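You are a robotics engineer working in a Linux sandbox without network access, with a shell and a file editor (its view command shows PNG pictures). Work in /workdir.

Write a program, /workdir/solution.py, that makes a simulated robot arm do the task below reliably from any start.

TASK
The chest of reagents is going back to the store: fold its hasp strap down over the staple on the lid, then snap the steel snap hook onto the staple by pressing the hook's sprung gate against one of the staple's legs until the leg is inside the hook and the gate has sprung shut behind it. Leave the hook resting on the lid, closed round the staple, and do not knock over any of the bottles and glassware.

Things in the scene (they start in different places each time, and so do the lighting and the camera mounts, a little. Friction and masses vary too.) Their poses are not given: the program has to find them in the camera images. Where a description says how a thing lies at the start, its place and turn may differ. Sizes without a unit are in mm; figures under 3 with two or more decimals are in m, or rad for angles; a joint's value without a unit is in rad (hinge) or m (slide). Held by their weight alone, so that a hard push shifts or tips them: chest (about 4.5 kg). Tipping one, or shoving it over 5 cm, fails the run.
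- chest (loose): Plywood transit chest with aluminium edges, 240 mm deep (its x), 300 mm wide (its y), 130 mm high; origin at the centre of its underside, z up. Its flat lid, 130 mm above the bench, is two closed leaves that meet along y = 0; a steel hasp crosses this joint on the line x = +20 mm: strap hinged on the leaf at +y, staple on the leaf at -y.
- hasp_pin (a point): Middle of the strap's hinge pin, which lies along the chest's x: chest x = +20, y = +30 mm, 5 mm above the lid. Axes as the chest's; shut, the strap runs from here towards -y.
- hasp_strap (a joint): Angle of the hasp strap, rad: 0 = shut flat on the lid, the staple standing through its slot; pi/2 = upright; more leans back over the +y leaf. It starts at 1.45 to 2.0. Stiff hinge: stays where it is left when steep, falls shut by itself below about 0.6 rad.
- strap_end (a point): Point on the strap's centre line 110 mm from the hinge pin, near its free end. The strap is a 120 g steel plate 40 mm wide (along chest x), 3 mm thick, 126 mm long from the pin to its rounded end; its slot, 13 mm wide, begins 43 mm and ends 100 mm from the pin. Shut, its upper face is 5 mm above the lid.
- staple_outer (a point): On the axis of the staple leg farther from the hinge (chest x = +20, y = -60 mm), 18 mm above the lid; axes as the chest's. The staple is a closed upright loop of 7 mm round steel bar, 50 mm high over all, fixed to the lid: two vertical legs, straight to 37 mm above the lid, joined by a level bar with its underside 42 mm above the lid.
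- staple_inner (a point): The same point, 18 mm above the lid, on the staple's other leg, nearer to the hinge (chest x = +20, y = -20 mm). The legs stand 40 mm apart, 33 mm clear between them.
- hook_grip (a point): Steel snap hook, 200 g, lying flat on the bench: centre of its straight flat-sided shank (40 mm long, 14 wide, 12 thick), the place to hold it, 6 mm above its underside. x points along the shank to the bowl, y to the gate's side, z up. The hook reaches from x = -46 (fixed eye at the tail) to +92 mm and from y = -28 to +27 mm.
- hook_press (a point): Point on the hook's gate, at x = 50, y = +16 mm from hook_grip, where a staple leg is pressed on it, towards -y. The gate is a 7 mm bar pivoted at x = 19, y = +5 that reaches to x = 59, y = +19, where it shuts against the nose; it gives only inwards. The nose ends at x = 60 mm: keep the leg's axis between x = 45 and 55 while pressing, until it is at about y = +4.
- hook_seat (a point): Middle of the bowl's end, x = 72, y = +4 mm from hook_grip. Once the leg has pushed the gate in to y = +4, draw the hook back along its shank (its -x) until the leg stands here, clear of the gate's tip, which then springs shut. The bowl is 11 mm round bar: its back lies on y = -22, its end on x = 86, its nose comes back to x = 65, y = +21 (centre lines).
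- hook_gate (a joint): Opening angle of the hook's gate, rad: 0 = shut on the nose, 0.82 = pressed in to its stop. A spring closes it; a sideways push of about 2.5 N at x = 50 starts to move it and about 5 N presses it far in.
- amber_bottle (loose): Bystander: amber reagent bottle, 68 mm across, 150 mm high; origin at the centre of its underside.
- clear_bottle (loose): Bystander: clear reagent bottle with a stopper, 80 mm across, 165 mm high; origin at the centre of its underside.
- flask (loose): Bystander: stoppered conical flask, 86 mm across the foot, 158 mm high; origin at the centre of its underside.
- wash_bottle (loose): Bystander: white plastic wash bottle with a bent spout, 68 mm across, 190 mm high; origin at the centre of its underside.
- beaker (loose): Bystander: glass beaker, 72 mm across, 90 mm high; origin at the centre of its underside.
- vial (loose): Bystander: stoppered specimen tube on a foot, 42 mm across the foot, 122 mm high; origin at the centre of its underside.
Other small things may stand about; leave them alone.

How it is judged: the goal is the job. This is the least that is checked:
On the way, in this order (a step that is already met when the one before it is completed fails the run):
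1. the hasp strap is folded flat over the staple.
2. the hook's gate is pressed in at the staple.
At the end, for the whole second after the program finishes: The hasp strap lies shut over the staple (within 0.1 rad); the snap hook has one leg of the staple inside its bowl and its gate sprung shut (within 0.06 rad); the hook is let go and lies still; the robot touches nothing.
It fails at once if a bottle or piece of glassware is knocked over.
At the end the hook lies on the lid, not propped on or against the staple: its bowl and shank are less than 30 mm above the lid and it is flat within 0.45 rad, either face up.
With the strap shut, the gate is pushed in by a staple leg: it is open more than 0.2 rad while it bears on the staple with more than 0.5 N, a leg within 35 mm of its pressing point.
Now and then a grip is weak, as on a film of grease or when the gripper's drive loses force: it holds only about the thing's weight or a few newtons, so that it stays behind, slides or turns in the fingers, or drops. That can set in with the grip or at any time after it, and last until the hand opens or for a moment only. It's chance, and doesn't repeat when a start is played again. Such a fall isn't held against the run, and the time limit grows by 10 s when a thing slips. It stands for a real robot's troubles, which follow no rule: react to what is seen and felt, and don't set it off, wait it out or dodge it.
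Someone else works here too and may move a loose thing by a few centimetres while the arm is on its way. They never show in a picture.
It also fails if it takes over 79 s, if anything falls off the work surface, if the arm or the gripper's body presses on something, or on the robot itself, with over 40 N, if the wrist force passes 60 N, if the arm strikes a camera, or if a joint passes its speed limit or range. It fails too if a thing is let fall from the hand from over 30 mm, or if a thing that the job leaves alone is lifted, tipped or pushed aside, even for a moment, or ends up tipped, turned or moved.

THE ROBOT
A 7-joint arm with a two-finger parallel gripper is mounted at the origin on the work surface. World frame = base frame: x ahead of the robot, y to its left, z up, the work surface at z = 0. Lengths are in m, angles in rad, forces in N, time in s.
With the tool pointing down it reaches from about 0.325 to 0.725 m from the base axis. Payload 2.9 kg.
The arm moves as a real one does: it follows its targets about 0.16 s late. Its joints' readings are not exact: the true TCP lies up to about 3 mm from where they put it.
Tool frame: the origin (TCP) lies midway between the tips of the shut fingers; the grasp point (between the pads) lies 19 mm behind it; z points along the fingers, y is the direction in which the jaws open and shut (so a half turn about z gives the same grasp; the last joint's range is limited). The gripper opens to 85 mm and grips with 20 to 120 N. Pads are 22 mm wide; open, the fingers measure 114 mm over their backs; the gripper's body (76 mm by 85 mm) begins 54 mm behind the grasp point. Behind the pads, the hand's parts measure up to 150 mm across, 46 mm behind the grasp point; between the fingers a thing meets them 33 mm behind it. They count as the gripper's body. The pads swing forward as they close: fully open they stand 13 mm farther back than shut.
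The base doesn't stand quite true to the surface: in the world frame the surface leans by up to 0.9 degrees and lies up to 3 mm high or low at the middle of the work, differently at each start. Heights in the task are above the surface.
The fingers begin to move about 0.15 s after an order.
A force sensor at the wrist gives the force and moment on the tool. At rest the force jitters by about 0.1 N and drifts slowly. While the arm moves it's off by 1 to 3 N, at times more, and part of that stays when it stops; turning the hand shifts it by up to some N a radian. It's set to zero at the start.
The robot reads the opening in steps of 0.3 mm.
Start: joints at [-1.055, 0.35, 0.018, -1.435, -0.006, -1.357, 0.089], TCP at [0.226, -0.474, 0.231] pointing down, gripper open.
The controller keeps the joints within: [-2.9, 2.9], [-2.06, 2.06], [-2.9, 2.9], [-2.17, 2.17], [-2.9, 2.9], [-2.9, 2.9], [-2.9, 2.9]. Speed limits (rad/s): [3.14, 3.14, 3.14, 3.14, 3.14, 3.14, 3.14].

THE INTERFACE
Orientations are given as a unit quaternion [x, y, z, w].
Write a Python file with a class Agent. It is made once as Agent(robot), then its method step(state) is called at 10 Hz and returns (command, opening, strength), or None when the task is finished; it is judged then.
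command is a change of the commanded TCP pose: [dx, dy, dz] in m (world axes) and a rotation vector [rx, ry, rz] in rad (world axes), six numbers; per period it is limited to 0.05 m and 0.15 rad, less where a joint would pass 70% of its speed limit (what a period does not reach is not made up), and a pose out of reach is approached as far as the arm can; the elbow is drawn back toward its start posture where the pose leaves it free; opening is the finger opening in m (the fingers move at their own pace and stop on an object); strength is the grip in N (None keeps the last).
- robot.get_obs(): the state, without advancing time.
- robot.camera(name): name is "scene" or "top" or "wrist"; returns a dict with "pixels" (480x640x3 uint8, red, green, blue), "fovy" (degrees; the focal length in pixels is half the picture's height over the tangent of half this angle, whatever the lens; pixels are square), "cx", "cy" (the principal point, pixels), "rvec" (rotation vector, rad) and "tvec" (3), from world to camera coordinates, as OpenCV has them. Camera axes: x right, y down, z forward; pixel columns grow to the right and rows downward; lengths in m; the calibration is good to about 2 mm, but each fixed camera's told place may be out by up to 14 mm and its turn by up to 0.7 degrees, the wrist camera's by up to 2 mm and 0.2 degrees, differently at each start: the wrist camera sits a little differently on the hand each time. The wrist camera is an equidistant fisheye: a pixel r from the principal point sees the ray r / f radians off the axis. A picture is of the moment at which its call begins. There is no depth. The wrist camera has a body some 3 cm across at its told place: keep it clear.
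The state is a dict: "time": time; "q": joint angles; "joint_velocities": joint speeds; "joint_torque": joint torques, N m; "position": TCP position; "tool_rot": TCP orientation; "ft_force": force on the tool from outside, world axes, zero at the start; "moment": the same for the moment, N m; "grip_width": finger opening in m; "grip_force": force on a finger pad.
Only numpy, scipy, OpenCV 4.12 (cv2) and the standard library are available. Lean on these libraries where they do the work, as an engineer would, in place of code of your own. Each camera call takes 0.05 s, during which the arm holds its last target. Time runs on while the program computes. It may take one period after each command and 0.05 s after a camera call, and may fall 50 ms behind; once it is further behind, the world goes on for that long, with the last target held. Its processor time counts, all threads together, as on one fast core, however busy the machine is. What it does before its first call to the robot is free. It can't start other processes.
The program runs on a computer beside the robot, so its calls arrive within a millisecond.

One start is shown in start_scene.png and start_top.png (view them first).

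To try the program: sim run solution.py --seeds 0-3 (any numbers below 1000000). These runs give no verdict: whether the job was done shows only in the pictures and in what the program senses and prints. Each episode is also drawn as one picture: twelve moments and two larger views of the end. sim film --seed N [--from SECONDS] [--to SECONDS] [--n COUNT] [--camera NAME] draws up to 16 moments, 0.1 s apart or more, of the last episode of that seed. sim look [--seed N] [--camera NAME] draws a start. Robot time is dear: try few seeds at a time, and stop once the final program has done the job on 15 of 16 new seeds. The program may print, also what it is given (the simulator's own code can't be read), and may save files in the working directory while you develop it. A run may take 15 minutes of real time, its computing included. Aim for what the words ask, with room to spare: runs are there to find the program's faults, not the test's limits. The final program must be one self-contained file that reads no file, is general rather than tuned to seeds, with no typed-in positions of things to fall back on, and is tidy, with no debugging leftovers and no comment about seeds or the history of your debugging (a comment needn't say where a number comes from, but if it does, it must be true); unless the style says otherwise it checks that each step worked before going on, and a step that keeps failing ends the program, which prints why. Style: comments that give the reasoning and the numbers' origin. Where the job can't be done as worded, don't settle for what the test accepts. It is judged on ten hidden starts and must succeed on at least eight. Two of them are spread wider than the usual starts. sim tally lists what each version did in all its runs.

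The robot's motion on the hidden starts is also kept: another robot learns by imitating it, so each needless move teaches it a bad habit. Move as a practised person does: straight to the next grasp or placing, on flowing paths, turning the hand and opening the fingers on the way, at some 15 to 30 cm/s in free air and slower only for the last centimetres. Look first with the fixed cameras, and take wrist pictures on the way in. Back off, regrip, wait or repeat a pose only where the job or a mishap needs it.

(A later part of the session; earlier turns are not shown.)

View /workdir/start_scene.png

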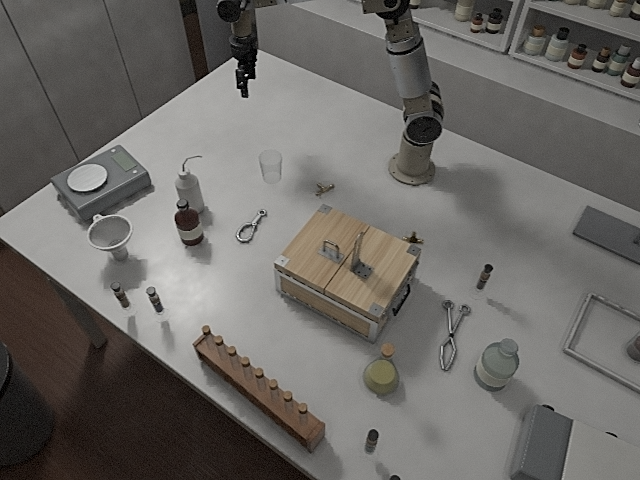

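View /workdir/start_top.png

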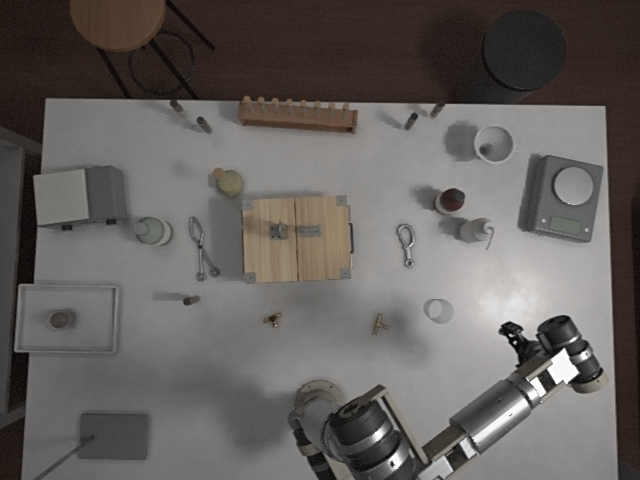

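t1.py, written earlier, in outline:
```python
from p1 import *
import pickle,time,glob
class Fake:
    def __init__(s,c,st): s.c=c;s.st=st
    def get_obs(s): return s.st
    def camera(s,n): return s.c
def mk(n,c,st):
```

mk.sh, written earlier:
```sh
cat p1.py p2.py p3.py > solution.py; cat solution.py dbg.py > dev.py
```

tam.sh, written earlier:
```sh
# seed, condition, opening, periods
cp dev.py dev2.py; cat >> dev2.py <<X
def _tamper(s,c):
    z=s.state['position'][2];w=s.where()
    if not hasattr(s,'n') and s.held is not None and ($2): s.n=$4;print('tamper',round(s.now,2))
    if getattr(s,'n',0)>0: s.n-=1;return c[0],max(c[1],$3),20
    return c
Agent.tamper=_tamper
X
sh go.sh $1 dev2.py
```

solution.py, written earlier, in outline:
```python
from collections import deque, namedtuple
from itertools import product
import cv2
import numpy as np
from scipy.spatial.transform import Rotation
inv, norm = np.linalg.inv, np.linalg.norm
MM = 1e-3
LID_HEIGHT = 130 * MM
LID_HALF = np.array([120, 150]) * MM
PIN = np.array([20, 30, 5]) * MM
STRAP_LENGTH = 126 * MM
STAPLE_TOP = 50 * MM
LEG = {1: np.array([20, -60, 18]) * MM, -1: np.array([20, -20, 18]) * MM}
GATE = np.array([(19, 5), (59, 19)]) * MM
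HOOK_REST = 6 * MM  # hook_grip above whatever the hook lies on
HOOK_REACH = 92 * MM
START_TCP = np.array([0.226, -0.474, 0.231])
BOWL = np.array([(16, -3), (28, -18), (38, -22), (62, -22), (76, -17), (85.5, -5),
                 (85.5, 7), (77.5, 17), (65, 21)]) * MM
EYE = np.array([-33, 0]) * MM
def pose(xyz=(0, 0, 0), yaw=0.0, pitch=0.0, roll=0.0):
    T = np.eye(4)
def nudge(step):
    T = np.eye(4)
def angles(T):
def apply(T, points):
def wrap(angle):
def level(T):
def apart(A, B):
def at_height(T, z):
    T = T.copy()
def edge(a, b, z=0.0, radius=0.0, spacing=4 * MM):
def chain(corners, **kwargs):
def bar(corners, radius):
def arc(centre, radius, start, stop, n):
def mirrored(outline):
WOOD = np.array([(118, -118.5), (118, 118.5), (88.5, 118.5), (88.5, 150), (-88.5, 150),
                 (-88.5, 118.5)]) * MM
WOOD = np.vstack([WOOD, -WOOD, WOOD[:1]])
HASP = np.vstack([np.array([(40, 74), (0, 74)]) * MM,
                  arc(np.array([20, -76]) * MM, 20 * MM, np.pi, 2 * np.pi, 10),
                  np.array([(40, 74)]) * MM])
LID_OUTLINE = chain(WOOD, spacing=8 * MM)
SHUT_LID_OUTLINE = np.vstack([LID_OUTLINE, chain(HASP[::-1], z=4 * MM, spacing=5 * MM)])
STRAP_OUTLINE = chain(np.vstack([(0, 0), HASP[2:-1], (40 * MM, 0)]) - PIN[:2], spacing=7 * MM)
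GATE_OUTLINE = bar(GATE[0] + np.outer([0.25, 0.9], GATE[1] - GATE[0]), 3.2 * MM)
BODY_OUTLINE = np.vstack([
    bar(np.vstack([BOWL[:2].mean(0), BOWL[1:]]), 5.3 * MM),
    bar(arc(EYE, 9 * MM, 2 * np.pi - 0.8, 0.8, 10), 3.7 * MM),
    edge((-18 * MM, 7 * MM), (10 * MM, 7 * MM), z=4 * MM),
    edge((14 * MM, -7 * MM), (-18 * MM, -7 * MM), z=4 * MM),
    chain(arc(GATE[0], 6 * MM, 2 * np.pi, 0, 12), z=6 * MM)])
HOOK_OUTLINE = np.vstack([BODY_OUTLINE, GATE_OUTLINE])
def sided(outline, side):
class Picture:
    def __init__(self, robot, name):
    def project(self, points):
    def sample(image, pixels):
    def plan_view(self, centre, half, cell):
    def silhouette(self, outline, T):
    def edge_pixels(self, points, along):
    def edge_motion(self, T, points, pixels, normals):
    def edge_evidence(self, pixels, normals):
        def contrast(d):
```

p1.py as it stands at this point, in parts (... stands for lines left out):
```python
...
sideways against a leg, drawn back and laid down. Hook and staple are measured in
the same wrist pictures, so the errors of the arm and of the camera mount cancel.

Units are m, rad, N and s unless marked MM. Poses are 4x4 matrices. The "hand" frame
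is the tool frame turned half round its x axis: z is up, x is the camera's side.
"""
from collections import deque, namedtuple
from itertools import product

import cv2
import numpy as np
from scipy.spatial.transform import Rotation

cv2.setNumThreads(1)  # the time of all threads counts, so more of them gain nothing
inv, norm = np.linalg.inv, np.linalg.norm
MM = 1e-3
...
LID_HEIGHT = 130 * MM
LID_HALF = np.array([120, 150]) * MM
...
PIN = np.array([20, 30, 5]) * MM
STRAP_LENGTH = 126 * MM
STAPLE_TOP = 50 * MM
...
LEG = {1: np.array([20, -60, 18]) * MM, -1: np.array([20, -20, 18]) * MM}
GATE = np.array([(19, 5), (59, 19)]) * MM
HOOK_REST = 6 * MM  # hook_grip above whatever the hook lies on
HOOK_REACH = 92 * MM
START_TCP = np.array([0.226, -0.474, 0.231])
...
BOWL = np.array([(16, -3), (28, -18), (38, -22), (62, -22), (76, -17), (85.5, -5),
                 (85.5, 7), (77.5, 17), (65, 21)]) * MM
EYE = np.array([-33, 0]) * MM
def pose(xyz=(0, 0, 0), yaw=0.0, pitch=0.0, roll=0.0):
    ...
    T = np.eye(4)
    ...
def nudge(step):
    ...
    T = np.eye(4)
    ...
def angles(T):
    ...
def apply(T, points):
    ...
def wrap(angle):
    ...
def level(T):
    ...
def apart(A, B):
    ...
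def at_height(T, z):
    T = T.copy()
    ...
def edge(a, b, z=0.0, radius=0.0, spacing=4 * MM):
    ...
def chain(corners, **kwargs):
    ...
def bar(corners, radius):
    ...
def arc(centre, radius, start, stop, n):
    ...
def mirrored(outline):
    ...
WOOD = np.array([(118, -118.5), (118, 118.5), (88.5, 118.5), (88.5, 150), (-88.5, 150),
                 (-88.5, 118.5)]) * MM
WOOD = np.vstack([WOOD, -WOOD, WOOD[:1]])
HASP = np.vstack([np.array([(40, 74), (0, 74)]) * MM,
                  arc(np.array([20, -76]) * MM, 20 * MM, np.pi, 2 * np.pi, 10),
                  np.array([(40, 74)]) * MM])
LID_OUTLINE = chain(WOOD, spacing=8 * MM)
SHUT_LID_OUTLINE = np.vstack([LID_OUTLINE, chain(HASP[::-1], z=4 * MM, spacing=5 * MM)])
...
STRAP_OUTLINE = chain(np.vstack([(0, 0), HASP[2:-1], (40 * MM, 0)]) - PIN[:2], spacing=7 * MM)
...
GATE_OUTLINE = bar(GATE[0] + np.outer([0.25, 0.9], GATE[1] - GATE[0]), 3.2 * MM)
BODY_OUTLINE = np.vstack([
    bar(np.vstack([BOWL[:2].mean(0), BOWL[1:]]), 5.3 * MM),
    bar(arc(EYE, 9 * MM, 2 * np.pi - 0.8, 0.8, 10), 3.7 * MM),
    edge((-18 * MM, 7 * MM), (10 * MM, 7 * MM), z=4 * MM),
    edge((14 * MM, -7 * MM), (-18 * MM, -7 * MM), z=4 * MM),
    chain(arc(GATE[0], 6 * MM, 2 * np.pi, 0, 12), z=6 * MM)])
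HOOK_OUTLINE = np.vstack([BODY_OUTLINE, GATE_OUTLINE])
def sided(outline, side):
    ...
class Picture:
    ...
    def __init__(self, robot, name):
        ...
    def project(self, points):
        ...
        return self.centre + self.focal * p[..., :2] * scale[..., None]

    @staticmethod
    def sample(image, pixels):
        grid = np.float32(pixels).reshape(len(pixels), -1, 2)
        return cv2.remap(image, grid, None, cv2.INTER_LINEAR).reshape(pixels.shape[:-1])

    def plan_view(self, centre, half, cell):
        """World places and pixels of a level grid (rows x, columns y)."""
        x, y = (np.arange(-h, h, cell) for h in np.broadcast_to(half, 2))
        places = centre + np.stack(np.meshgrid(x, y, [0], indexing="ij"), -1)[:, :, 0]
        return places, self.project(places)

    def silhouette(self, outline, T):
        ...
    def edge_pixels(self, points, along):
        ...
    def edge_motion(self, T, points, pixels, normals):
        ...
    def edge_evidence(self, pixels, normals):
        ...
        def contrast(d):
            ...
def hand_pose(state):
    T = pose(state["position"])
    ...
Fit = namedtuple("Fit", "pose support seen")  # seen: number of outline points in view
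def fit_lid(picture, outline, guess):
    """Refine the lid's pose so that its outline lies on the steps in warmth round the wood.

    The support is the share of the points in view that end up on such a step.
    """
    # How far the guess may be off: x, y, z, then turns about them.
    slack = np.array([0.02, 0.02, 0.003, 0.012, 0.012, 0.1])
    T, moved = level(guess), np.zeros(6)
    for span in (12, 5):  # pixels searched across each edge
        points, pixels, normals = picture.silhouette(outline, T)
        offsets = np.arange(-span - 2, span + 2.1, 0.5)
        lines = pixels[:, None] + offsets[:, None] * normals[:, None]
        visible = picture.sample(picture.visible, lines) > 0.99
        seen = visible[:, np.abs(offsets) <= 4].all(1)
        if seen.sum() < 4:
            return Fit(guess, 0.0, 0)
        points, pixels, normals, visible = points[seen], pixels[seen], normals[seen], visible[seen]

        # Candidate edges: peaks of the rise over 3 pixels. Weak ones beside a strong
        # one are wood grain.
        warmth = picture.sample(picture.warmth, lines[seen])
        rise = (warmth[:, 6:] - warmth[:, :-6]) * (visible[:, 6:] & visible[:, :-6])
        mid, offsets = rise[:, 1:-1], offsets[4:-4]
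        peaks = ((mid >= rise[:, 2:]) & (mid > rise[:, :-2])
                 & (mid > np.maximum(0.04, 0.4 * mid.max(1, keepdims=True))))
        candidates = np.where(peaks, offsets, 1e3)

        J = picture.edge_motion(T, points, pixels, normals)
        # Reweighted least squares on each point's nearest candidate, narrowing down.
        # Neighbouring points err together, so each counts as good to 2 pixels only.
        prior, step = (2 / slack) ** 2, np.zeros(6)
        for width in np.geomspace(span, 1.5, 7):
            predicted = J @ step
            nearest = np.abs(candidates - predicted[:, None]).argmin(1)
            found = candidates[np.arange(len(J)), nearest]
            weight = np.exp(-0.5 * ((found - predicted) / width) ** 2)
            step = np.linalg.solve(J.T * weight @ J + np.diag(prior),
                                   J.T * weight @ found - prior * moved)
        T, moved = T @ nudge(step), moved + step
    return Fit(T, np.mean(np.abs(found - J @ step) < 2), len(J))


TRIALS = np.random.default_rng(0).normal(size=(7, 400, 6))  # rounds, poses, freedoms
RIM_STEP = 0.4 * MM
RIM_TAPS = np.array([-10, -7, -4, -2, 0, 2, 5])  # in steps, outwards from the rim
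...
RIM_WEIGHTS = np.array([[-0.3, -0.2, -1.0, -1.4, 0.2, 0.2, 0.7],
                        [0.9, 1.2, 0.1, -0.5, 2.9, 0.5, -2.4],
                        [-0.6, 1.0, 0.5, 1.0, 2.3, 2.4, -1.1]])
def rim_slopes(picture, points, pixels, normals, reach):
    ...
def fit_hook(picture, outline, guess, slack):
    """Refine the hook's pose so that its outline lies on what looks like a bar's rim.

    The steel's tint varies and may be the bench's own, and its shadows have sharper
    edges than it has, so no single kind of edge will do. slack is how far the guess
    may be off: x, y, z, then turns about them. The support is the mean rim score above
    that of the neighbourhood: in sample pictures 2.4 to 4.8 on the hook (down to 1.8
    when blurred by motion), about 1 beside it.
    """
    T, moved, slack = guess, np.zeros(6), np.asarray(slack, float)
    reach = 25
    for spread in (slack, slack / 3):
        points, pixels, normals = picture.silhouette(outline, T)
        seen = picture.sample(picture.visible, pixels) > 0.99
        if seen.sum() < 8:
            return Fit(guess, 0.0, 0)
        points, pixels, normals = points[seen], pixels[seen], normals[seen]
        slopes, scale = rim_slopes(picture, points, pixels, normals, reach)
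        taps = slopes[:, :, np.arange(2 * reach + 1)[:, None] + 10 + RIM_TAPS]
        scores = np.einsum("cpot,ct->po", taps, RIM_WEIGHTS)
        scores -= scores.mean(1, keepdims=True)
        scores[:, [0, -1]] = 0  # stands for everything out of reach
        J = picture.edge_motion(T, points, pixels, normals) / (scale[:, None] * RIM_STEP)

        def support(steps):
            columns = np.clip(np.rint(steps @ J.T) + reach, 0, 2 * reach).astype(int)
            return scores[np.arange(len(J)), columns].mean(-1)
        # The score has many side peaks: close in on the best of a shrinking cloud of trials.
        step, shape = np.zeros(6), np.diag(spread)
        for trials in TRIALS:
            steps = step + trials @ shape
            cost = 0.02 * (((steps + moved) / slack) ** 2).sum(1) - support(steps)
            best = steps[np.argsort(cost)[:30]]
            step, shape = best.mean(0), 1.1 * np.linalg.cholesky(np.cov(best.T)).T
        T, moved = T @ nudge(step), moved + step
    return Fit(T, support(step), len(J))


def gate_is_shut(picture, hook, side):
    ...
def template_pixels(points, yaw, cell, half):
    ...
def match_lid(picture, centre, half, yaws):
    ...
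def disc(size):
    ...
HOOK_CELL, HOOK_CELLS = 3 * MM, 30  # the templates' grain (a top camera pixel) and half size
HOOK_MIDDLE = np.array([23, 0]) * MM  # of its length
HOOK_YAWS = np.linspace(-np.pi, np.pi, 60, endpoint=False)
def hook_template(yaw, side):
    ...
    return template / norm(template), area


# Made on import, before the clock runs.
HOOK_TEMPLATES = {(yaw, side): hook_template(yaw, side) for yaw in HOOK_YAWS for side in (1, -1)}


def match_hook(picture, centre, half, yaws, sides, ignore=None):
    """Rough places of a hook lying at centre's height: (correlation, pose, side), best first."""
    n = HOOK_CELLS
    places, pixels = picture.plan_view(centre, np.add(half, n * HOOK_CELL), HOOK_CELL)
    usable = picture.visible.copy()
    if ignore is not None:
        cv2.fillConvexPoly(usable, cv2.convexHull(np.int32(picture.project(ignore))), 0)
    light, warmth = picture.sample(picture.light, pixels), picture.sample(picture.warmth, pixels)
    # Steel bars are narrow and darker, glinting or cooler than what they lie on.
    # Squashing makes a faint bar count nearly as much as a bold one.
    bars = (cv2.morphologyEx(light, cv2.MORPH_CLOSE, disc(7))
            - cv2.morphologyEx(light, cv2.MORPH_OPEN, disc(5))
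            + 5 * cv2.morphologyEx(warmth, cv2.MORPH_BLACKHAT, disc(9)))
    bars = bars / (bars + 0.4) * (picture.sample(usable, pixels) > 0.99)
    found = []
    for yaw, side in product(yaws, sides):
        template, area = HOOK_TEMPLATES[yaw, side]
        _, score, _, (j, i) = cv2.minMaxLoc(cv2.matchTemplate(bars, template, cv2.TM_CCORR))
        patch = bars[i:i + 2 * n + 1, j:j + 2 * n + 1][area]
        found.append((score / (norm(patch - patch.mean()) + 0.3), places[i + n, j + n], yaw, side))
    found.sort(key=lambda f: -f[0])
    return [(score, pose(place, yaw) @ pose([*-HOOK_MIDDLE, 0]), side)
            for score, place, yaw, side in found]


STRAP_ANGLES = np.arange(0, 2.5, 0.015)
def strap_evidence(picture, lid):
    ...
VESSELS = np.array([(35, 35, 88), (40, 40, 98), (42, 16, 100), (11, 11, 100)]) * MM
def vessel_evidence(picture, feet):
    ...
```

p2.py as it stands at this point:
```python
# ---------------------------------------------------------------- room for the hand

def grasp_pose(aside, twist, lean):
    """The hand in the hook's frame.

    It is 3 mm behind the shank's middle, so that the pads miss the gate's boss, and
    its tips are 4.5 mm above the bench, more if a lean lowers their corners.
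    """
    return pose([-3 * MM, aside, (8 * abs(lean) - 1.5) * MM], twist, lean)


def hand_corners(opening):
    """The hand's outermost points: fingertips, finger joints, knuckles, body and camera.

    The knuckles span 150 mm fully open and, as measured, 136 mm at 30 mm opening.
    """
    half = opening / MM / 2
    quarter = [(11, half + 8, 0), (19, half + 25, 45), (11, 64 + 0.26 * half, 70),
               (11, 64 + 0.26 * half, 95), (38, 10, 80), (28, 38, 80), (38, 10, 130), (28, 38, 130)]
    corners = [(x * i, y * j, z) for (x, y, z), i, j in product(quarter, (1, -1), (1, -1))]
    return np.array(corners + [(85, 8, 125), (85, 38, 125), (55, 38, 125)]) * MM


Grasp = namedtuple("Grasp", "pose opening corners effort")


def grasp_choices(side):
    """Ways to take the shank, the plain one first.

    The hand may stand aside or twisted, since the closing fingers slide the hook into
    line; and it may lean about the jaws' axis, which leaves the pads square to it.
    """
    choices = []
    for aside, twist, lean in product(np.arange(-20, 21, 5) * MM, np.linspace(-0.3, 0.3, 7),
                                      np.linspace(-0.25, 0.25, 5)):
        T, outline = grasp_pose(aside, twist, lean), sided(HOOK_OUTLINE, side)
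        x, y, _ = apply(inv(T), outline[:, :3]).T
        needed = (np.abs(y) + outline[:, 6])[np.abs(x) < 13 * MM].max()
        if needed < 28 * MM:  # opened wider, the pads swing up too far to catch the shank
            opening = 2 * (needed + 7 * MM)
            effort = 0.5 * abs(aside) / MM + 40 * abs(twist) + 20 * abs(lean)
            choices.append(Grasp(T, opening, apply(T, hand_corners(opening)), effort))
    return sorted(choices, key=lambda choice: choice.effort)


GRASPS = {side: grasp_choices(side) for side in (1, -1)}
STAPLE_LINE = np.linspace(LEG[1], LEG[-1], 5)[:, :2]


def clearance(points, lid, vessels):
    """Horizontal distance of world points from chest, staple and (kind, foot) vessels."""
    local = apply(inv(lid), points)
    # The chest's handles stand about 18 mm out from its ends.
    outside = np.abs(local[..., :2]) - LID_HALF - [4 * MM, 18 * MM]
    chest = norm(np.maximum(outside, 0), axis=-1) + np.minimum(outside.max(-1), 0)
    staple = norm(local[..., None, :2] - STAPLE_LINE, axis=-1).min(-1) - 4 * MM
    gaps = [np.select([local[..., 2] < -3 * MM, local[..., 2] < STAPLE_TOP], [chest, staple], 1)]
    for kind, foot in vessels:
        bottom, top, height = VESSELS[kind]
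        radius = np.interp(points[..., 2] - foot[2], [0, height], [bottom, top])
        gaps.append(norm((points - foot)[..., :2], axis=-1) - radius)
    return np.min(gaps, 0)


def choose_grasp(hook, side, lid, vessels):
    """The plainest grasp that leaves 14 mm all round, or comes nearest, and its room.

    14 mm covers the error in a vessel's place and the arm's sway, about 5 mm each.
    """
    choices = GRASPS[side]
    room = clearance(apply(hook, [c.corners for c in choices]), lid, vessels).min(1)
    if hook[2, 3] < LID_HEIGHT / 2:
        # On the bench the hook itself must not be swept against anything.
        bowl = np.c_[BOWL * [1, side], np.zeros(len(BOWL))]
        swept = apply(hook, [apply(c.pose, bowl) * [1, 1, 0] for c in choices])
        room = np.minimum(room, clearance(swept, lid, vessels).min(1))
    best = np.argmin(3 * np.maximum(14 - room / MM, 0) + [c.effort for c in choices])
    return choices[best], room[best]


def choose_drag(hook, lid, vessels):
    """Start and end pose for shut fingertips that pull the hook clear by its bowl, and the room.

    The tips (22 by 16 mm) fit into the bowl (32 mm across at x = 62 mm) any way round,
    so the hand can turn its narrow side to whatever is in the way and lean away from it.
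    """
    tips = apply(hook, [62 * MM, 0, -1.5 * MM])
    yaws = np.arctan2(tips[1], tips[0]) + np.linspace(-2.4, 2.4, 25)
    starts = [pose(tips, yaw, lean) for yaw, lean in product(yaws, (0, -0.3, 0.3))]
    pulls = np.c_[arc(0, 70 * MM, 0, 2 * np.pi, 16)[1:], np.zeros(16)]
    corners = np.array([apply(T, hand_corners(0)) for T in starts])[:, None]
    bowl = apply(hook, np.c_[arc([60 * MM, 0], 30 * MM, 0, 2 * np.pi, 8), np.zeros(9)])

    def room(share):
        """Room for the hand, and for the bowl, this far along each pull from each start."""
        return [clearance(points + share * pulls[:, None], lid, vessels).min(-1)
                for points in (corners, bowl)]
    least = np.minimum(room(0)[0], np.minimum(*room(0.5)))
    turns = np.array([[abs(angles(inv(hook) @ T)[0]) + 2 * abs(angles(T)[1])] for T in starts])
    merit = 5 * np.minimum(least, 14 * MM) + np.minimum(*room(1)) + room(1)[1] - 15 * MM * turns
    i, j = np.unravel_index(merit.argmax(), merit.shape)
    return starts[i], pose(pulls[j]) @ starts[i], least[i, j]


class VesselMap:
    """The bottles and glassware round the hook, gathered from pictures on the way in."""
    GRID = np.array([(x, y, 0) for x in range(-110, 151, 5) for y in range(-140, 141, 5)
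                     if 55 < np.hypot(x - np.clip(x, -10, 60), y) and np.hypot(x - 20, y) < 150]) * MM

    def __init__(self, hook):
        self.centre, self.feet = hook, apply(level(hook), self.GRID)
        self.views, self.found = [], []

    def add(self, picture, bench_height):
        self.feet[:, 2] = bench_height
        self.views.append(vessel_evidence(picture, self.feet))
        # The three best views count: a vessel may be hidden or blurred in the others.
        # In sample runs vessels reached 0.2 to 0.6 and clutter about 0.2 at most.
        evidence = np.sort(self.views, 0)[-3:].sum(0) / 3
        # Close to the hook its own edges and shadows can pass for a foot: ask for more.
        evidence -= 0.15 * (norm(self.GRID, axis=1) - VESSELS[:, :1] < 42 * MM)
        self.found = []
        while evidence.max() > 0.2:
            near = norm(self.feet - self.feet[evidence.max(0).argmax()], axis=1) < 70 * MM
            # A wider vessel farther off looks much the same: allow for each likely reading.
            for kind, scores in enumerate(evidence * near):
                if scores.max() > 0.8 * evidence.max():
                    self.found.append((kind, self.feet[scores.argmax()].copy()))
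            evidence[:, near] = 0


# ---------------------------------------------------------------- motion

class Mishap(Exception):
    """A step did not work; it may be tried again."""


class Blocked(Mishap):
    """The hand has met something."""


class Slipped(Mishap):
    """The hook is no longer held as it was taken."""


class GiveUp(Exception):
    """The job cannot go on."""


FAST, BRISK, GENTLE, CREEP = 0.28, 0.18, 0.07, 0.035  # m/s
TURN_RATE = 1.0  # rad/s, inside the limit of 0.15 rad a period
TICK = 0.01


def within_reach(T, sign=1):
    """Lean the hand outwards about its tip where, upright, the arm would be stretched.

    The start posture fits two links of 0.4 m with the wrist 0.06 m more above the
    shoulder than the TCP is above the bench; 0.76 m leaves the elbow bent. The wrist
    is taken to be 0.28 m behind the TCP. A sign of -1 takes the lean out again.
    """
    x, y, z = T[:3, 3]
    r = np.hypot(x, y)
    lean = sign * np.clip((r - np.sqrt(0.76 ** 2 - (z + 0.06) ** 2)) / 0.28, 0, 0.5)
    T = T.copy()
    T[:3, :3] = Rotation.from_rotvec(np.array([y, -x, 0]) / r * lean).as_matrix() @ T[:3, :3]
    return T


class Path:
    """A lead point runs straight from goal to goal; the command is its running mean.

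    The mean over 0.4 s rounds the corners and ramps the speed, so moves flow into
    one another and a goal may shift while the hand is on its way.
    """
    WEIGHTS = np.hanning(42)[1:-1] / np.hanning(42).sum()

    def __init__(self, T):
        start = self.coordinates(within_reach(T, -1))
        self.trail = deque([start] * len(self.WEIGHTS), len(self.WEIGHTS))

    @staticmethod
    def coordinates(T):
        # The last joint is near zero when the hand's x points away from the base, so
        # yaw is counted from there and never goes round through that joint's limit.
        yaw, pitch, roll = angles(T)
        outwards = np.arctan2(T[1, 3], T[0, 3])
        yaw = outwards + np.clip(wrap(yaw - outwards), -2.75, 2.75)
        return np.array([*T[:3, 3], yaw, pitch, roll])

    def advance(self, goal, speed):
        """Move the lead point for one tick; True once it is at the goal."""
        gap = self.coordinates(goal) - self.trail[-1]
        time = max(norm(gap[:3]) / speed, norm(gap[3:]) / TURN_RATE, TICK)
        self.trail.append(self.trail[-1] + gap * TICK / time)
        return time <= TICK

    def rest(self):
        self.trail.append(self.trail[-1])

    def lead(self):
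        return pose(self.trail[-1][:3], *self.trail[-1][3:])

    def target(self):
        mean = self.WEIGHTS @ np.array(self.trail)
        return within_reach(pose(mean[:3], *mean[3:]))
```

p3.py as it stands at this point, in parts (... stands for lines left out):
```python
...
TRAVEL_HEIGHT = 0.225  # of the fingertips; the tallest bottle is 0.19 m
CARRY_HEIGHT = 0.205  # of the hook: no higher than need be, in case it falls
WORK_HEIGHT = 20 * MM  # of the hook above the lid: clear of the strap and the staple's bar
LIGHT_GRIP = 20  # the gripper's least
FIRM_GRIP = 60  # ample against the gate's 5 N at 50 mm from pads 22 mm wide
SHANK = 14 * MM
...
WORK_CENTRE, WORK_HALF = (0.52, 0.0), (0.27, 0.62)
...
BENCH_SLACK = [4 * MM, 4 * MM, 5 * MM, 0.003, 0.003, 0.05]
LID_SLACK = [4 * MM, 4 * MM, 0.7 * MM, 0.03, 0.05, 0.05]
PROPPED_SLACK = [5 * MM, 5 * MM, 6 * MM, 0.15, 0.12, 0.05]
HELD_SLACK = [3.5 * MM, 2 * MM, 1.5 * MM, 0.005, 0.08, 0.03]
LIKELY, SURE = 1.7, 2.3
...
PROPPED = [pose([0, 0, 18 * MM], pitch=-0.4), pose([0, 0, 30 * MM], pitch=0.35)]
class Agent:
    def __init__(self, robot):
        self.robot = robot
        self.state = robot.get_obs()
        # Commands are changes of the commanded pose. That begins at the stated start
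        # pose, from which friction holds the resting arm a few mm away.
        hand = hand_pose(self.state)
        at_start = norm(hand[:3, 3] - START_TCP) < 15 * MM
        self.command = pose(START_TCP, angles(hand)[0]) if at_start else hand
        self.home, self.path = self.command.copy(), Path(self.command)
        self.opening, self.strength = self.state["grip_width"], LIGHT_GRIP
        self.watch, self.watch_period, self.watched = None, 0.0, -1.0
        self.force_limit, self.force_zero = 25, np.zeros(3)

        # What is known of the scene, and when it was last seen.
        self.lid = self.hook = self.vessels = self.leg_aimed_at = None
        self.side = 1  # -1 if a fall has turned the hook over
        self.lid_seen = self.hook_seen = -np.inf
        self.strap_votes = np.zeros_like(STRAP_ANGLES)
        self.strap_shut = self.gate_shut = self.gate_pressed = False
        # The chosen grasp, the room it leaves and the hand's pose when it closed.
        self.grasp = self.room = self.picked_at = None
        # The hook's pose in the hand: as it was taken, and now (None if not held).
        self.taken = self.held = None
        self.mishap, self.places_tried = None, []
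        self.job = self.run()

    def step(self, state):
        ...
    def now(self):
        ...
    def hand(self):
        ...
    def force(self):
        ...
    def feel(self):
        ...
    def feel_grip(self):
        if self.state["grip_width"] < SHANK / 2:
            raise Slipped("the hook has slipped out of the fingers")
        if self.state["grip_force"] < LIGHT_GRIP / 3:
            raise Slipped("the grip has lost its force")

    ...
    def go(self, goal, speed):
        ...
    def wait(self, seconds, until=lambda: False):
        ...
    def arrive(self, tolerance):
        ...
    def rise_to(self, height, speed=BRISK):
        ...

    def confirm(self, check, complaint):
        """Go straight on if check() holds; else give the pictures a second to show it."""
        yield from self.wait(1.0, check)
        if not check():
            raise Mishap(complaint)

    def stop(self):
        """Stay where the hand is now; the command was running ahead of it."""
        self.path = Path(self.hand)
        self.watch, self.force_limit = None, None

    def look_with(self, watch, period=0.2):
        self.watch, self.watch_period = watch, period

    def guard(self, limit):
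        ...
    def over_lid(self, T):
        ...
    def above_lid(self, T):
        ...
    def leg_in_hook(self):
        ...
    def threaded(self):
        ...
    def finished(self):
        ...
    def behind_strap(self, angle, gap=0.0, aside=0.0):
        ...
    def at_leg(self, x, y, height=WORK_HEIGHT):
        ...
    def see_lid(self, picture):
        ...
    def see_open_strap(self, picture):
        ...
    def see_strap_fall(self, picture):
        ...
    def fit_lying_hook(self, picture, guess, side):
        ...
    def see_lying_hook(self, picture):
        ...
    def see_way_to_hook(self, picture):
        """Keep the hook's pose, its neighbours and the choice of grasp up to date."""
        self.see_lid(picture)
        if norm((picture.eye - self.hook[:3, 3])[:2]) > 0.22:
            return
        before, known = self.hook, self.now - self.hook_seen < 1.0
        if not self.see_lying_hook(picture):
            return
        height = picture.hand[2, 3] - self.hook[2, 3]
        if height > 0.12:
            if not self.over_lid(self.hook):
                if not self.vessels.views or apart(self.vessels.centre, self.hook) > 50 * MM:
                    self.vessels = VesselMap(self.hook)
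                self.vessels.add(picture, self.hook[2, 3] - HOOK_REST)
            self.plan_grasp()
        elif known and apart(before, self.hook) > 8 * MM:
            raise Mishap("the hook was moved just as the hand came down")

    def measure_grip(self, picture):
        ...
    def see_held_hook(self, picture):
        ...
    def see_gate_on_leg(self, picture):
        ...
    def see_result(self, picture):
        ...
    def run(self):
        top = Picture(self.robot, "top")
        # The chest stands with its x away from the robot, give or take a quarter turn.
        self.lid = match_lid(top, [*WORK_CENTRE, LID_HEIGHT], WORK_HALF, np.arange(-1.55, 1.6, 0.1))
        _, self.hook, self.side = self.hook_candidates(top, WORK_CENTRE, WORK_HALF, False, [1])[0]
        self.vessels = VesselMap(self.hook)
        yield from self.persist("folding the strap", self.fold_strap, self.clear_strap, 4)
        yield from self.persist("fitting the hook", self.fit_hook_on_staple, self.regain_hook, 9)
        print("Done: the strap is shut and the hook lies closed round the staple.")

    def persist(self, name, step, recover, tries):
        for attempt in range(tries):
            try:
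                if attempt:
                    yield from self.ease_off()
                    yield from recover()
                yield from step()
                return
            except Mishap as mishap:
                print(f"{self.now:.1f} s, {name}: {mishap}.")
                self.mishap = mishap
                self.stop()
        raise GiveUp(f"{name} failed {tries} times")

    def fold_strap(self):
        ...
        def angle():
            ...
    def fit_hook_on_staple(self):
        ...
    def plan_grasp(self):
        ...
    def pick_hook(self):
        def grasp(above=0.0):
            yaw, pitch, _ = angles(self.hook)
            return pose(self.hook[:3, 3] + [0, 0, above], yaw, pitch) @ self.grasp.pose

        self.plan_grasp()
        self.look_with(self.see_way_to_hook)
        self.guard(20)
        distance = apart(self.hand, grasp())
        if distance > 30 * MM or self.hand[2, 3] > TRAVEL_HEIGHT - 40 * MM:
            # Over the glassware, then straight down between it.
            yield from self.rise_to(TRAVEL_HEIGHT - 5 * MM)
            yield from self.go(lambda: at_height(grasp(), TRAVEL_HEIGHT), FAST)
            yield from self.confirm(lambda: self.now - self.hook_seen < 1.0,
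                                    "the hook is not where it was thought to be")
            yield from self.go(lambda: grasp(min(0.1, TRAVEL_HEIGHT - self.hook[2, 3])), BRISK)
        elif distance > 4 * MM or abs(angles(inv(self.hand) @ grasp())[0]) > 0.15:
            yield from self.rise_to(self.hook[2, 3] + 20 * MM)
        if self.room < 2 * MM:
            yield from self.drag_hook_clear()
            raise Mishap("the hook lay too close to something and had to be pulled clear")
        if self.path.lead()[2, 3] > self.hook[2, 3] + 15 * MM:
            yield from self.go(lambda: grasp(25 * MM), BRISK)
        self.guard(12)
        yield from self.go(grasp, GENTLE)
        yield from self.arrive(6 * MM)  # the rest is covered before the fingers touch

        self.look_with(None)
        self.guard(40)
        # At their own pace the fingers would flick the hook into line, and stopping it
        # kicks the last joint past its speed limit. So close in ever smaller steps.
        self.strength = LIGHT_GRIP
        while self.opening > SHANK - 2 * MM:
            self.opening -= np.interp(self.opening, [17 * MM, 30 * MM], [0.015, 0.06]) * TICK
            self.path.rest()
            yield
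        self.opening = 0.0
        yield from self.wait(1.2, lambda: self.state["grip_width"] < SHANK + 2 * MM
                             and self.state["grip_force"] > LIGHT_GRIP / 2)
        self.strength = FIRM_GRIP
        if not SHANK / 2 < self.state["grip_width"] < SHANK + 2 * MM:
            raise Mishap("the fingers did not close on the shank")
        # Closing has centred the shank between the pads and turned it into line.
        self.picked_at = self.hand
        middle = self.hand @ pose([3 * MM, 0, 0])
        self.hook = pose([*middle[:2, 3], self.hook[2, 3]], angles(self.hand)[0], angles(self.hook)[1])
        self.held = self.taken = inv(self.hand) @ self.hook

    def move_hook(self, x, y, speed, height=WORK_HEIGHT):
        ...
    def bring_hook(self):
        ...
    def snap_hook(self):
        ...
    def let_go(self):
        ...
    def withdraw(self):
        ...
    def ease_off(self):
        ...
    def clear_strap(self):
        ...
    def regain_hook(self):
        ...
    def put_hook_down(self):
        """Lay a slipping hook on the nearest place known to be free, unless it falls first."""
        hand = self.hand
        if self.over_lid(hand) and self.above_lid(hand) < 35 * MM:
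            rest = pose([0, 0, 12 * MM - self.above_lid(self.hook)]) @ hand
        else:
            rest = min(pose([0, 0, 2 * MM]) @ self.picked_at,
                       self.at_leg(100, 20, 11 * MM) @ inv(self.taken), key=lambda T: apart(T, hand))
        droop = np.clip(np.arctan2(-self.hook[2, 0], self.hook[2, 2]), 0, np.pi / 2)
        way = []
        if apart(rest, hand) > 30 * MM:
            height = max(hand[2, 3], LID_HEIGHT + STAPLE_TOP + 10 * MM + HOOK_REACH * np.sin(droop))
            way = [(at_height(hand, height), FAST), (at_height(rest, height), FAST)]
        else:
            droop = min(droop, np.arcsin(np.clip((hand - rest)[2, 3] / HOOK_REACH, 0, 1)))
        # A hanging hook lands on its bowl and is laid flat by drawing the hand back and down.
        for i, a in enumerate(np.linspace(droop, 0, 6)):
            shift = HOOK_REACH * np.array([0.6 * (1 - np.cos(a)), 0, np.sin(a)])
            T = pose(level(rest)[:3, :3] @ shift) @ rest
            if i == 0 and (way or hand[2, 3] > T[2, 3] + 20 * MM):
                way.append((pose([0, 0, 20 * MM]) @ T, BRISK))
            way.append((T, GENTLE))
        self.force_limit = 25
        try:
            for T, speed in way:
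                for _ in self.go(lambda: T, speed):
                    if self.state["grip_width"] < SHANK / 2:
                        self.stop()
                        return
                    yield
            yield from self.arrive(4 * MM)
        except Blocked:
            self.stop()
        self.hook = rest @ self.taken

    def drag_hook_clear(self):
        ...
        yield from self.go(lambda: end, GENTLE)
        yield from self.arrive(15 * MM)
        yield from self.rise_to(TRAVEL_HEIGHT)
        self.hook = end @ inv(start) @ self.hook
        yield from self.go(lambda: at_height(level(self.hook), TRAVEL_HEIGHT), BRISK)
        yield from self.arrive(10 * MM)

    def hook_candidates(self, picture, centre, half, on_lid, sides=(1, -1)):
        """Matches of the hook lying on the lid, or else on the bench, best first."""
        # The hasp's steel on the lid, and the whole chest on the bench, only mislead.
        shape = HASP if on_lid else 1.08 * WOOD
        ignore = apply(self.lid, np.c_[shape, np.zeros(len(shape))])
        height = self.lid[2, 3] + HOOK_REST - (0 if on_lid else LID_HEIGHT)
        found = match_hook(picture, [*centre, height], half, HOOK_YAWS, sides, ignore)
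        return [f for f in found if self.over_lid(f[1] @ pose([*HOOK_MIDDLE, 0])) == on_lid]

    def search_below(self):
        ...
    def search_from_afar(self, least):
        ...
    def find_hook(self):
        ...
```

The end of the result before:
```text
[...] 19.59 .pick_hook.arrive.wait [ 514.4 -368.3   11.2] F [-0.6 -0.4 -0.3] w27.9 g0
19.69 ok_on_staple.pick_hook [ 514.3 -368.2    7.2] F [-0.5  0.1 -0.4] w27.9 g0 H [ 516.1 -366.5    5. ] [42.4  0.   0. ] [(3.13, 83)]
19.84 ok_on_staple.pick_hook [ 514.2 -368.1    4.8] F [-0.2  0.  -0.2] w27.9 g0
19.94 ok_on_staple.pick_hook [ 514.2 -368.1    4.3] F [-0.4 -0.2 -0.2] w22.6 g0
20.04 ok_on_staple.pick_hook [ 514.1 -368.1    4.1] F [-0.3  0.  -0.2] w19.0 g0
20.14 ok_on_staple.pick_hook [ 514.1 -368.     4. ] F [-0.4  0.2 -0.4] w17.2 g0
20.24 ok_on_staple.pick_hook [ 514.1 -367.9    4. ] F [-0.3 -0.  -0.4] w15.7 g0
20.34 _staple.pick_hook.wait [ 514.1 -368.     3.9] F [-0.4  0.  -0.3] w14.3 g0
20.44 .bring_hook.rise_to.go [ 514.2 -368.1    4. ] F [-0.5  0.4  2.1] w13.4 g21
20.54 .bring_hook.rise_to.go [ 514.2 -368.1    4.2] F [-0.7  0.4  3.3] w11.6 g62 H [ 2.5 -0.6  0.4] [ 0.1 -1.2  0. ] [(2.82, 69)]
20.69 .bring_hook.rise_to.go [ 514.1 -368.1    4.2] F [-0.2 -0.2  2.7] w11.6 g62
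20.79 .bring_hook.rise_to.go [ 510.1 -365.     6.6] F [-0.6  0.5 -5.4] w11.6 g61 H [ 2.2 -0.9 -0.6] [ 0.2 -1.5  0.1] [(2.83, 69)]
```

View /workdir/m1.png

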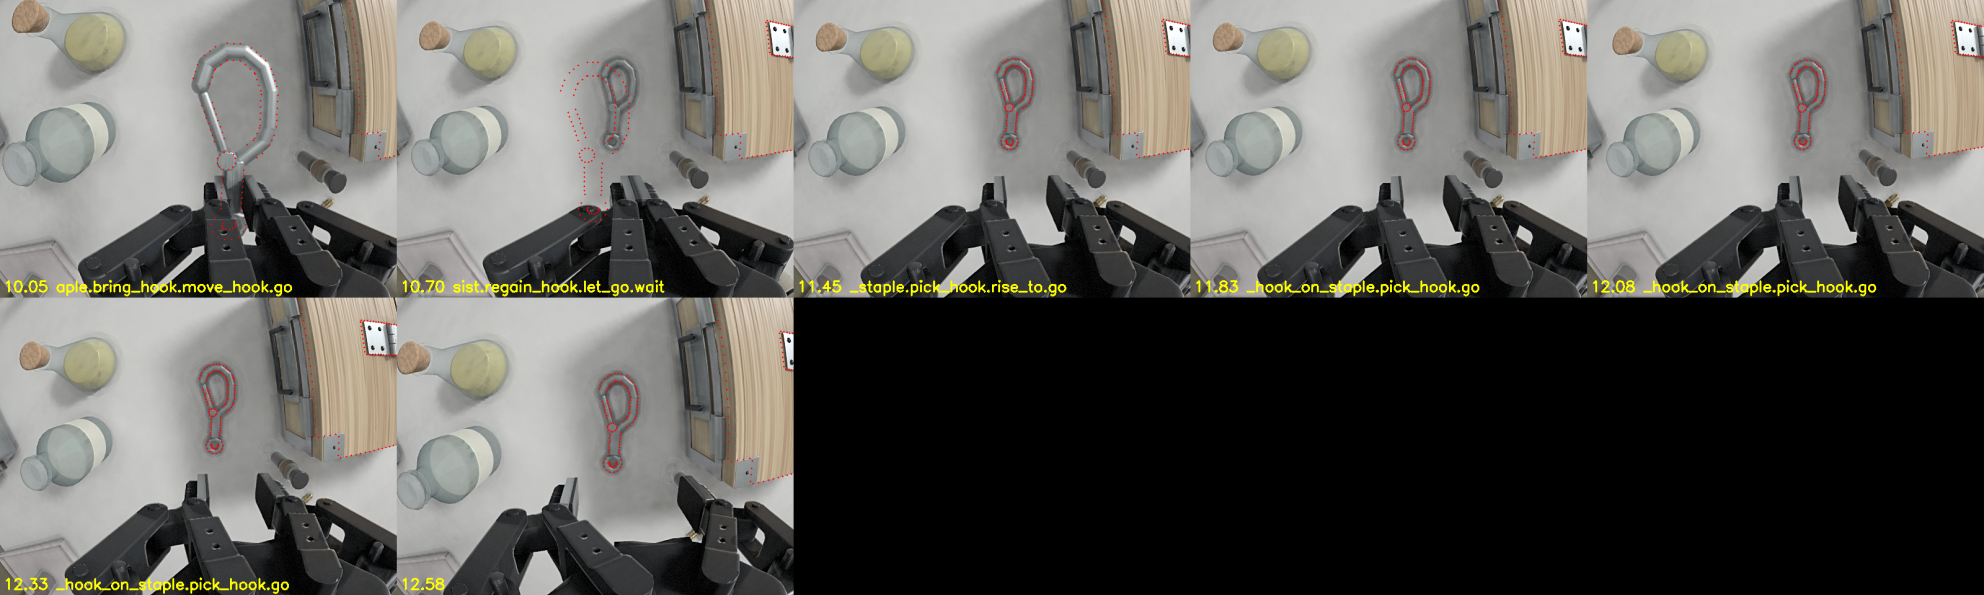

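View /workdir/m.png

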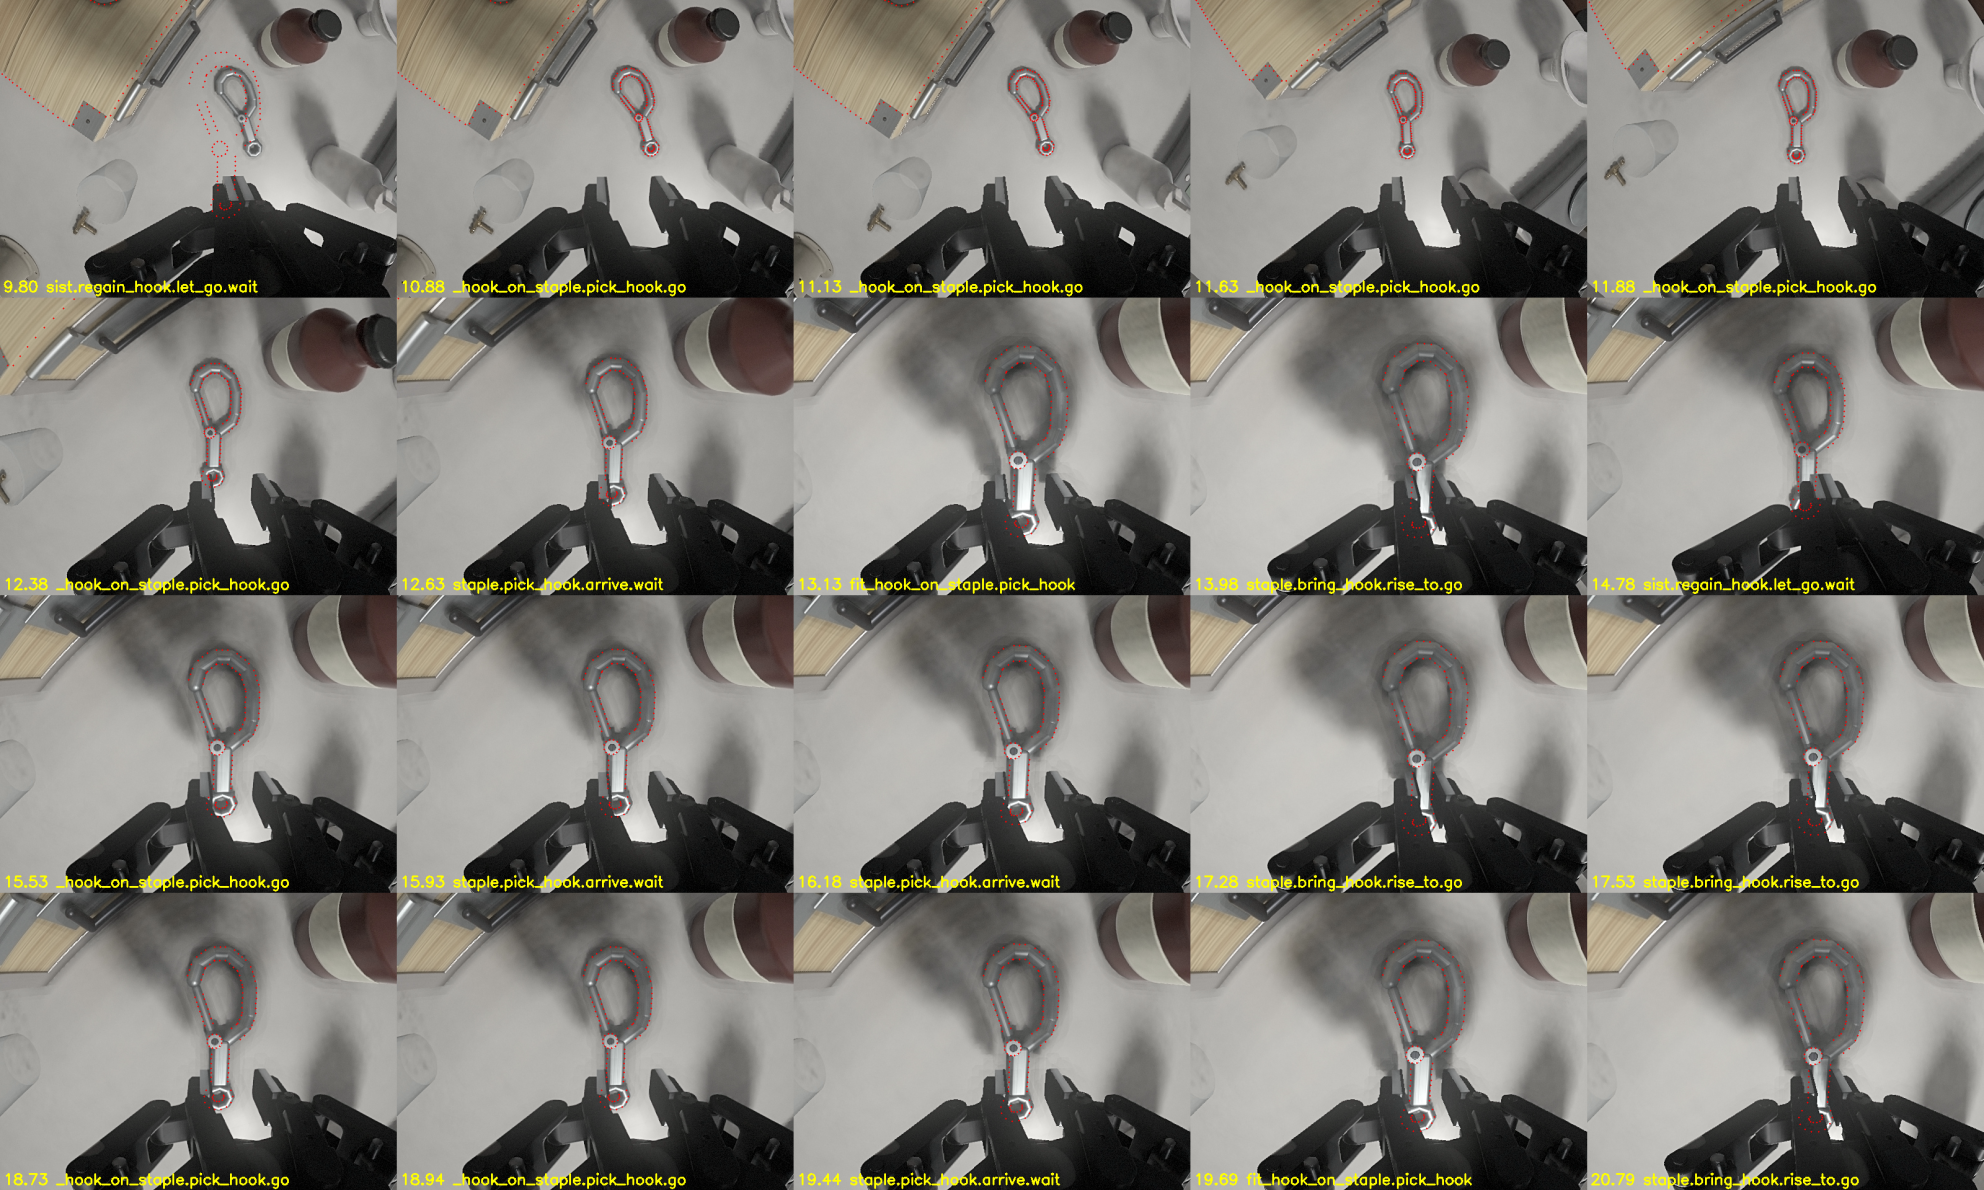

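```bash
cd /workdir; python3 - <<'E'
def rep(s,a,b):
    assert s.count(a)==1,(a,s.count(a));return s.replace(a,b)
s=open('p1.py').read()
s=rep(s,"    def plan_view",'''    def without(self, points):
        """The same picture with the convex hull of these world points counted as hidden."""
        other = copy(self)
        hull = cv2.convexHull(np.int32(self.project(points)))
        other.visible = cv2.fillConvexPoly(self.visible.copy(), hull, 0)
        return other

    def plan_view''')
s=rep(s,"from itertools","from copy import copy\nfrom itertools")
a=s.index("    usable = picture.visible.copy()");b=s.index("    light, warmth = picture.sample(picture.light")
s=s[:a]+s[b:];s=rep(s,"sample(usable,","sample(picture.visible,");s=rep(s,", sides, ignore=None)",", sides)")
open('p1.py','w').write(s)
s=open('p2.py').read()
a=s.index("    def __init__(self, hook):");b=s.index("        # The three best")
s=s[:a]+'''    # The hook with its shadow, 15 mm all round: their edges would pass for a vessel's foot.
    HOOK_AREA = np.array([(x, i * y, 0) for x, y in ((-61, 25), (30, 43), (90, 43), (107, 20))
                          for i in (1, -1)]) * MM

    def __init__(self, hook, known=()):
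        self.centre, self.feet = hook, apply(level(hook), self.GRID)
        self.known, self.found = list(known), list(known)
        self.views, self.last_eye = [], np.zeros(3)

    def add(self, picture, hook):
        if norm(picture.eye - self.last_eye) < 15 * MM:
            return  # a chance alignment would only be counted twice
        self.last_eye = picture.eye
        self.feet[:, 2] = hook[2, 3] - HOOK_REST
        self.views.append(vessel_evidence(picture.without(apply(hook, self.HOOK_AREA)), self.feet))
'''+s[b:]
a=s.index("        # Close to the hook its own");b=s.index("        while evidence.max()")
s=s[:a]+"        self.found = list(self.known)\n"+s[b:]
open('p2.py','w').write(s)
s=open('p3.py').read()
s=rep(s,"                    self.vessels = VesselMap(self.hook)\n                self.vessels.add(picture, self.hook[2, 3] - HOOK_REST)","                    self.vessels = VesselMap(self.hook, self.vessels.found)\n                self.vessels.add(picture, self.hook)")
s=rep(s,"if not self.vessels.views or apart(self.vessels.centre, self.hook) > 50 * MM","if not self.vessels.views or apart(self.vessels.centre, self.hook) > 25 * MM")
s=rep(s,"match_hook(picture, [*centre, height], half, HOOK_YAWS, sides, ignore)","match_hook(picture.without(ignore), [*centre, height], half, HOOK_YAWS, sides)")
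s=rep(s,'''        if self.state["grip_force"] < LIGHT_GRIP / 3:''','''        if self.state["grip_force"] < FIRM_GRIP / 2 and self.now > self.picked_time + 0.3:''')
s=rep(s,"self.picked_at = self.hand","self.picked_at, self.picked_time = self.hand, self.now")
s=rep(s,"self.picked_at = None","self.picked_at = self.picked_time = None")
s=rep(s,"the room it leaves and the hand's pose when it closed","the room it leaves, and where and when the hand closed")
s=rep(s,'''    def stop(self):
        """Stay where the hand is now; the command was running ahead of it."""
        self.path = Path(self.hand)
''','''    def stop(self, softly=False):
        """Stay where the hand is, or softly run out to the command, which is ahead of it."""
        self.path = Path(self.command if softly else self.hand)
''')
s=rep(s,'''mishap
                self.stop()''','''mishap
                self.stop(softly=isinstance(mishap, Slipped))  # do not shake a loose hook out''')
s=rep(s,"    def hook_candidates(self, picture","    def hook_candidates(self, picture")
open('p3.py','w').write(s)
E
sh mk.sh; cat > t8.py <<'E'
from t1 import *
import solution as S
for f in sorted(glob.glob('d/r*.pkl')):
    L,P=pickle.load(open(f,'rb'));V=None;o=[]
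    def rep():
        E=np.sort(V.views,0)[-3:].sum(0)/3
        o.append(f'[{len(V.views)}] '+' '.join('k%d(%.0f,%.0f)%.2f'%(k,*apply(inv(V.centre),p)[:2]*1e3,E[k,norm(V.feet-p,axis=1).argmin()]) for k,p in V.found))
    for x in P[1:]:
        l=min(L,key=lambda l:abs(l['st']['time']-x[2]['time']))
        if 'pick' in l['w'] and x[0]=='wrist' and x[2]['position'][2]>.125 and l['hook'][2,3]<.05 and 'pick_hook' in l['w'] and 'persist' in l['w']:
            mk(*x);p=S.Picture(Fake(*x[1:]),'wrist')
            if norm(p.eye[:2]-l['hook'][:2,3])>.21: continue
            if V is None or apart(V.centre,l['hook'])>.025:
                if V: rep()
                V=S.VesselMap(l['hook'])
            V.add(p,l['hook'])
    if V: rep();print(f,*o)
E
python3 t8.py; sh tam.sh 27 "z>.16" .025 2; sh tam.sh 14 "z>.18" .025 2; sh tam.sh 29 "z>.18" .025 2
```

```text
d/r12923.pkl [4] k0(125,90)0.41 [5] k0(135,80)0.24 k1(140,85)0.20 k3(130,95)0.21
d/r13062.pkl [5] k0(95,110)0.34 k1(100,120)0.36 [7] k3(75,-65)0.27
d/r1638.pkl [5] k0(45,85)0.34 k1(45,95)0.42
d/r17456.pkl [5] 
d/r21633.pkl [5] k0(120,70)0.42 k2(130,75)0.50 [6] k2(110,60)0.43
d/r24020.pkl [4] k0(55,90)0.36 k1(55,100)0.36
d/r24660.pkl [5] k0(125,-105)0.24 [5] k0(105,-95)0.57 k2(135,-5)0.23
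d/r24850.pkl [4] k0(40,-115)0.47
d/r2638.pkl [4] k0(30,-100)0.50
d/r26773.pkl [6] k0(35,105)0.45 k2(35,115)0.53
d/r30850.pkl [5] k0(35,90)0.54 k1(30,100)0.57
d/r31457.pkl [5] k0(140,-50)0.40 k2(145,-55)0.49
d/r6452.pkl [5] k0(60,90)0.41 k1(60,100)0.41
d/r6572.pkl [5] k2(125,-90)0.58
d/r6883.pkl [5] k1(10,95)0.43
d/r872.pkl [5] k3(-35,-135)0.38 [1] 
d/r9407.pkl [5] k0(5,95)0.37 k1(0,105)0.44
d/r9596.pkl [5] k0(125,-95)0.31
seed 27: ran (22.62 s, 0.17 s of it while the program computed)
  peaks : {'wrist_N': 4.32, 'joint_speed': 0.36}; upsets: ['chest was moved 32 mm at 1.7 s']
    tamper 10.05
    10.3 s, fitting the hook: the grip has lost its force.
    Done: the strap is shut and the hook lies closed round the staple.
    log 872 cpu max 0.29 grasp [20.0, 0.0, 0.0, 13.34] side 1 leg [73.  2.] z 7
1 run
seed 27 drawn, picture: /workdir/pics/film_48_27.png
872 kind 3 at [ -31.5 -132.7] moved [2. 2.] {'fold_': 3, 'pick_': 3, 'bring': 4, 'ease_': 4, 'regai': 2, 'snap_': 5, 'let_g': 2, 'withd': 1, '': 0}
seed 14: ran (21.46 s, 0.26 s of it while the program computed)
  peaks : {'wrist_N': 4.75, 'joint_speed': 0.27}
    tamper 10.2
    10.4 s, fitting the hook: the grip has lost its force.
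    Done: the strap is shut and the hook lies closed round the staple.
    log 6034 cpu max 0.34 grasp [0.0, 0.0, 0.0, 58.58] side 1 leg [73.  2.] z 7
1 run
seed 14 drawn, picture: /workdir/pics/film_49_14.png
6034 kind 0 at [ -13.9 -137.6] moved [-1. -4.] kind 3 at [ -39.  -132.8] moved [-3. -6.] {'fold_': 8, 'pick_': 3, 'bring': 5, 'ease_': 3, 'regai': 1, 'snap_': 5, 'let_g': 2, 'withd': 1, '': 0}
seed 29: ran (35.15 s, 0.6 s of it while the program computed)
  peaks : {'wrist_N': 4.44, 'joint_speed': 0.41}
    tamper 10.3
    10.6 s, fitting the hook: the grip has lost its force.
    22.0 s, fitting the hook: the hook lay too close to something and had to be pulled clear.
    Done: the strap is shut and the hook lies closed round the staple.
    log 33338 cpu max 0.38 grasp [0.0, 0.0, 0.13, 14.34] side -1 leg [74.  5.] z 7
1 run
seed 29 drawn, picture: /workdir/pics/film_50_29.png
33338 {'fold_': 3, 'pick_': 5, 'bring': 4, 'ease_': 3, 'regai': 1, 'snap_': 5, 'let_g': 2, 'withd': 1, '': 0}
```

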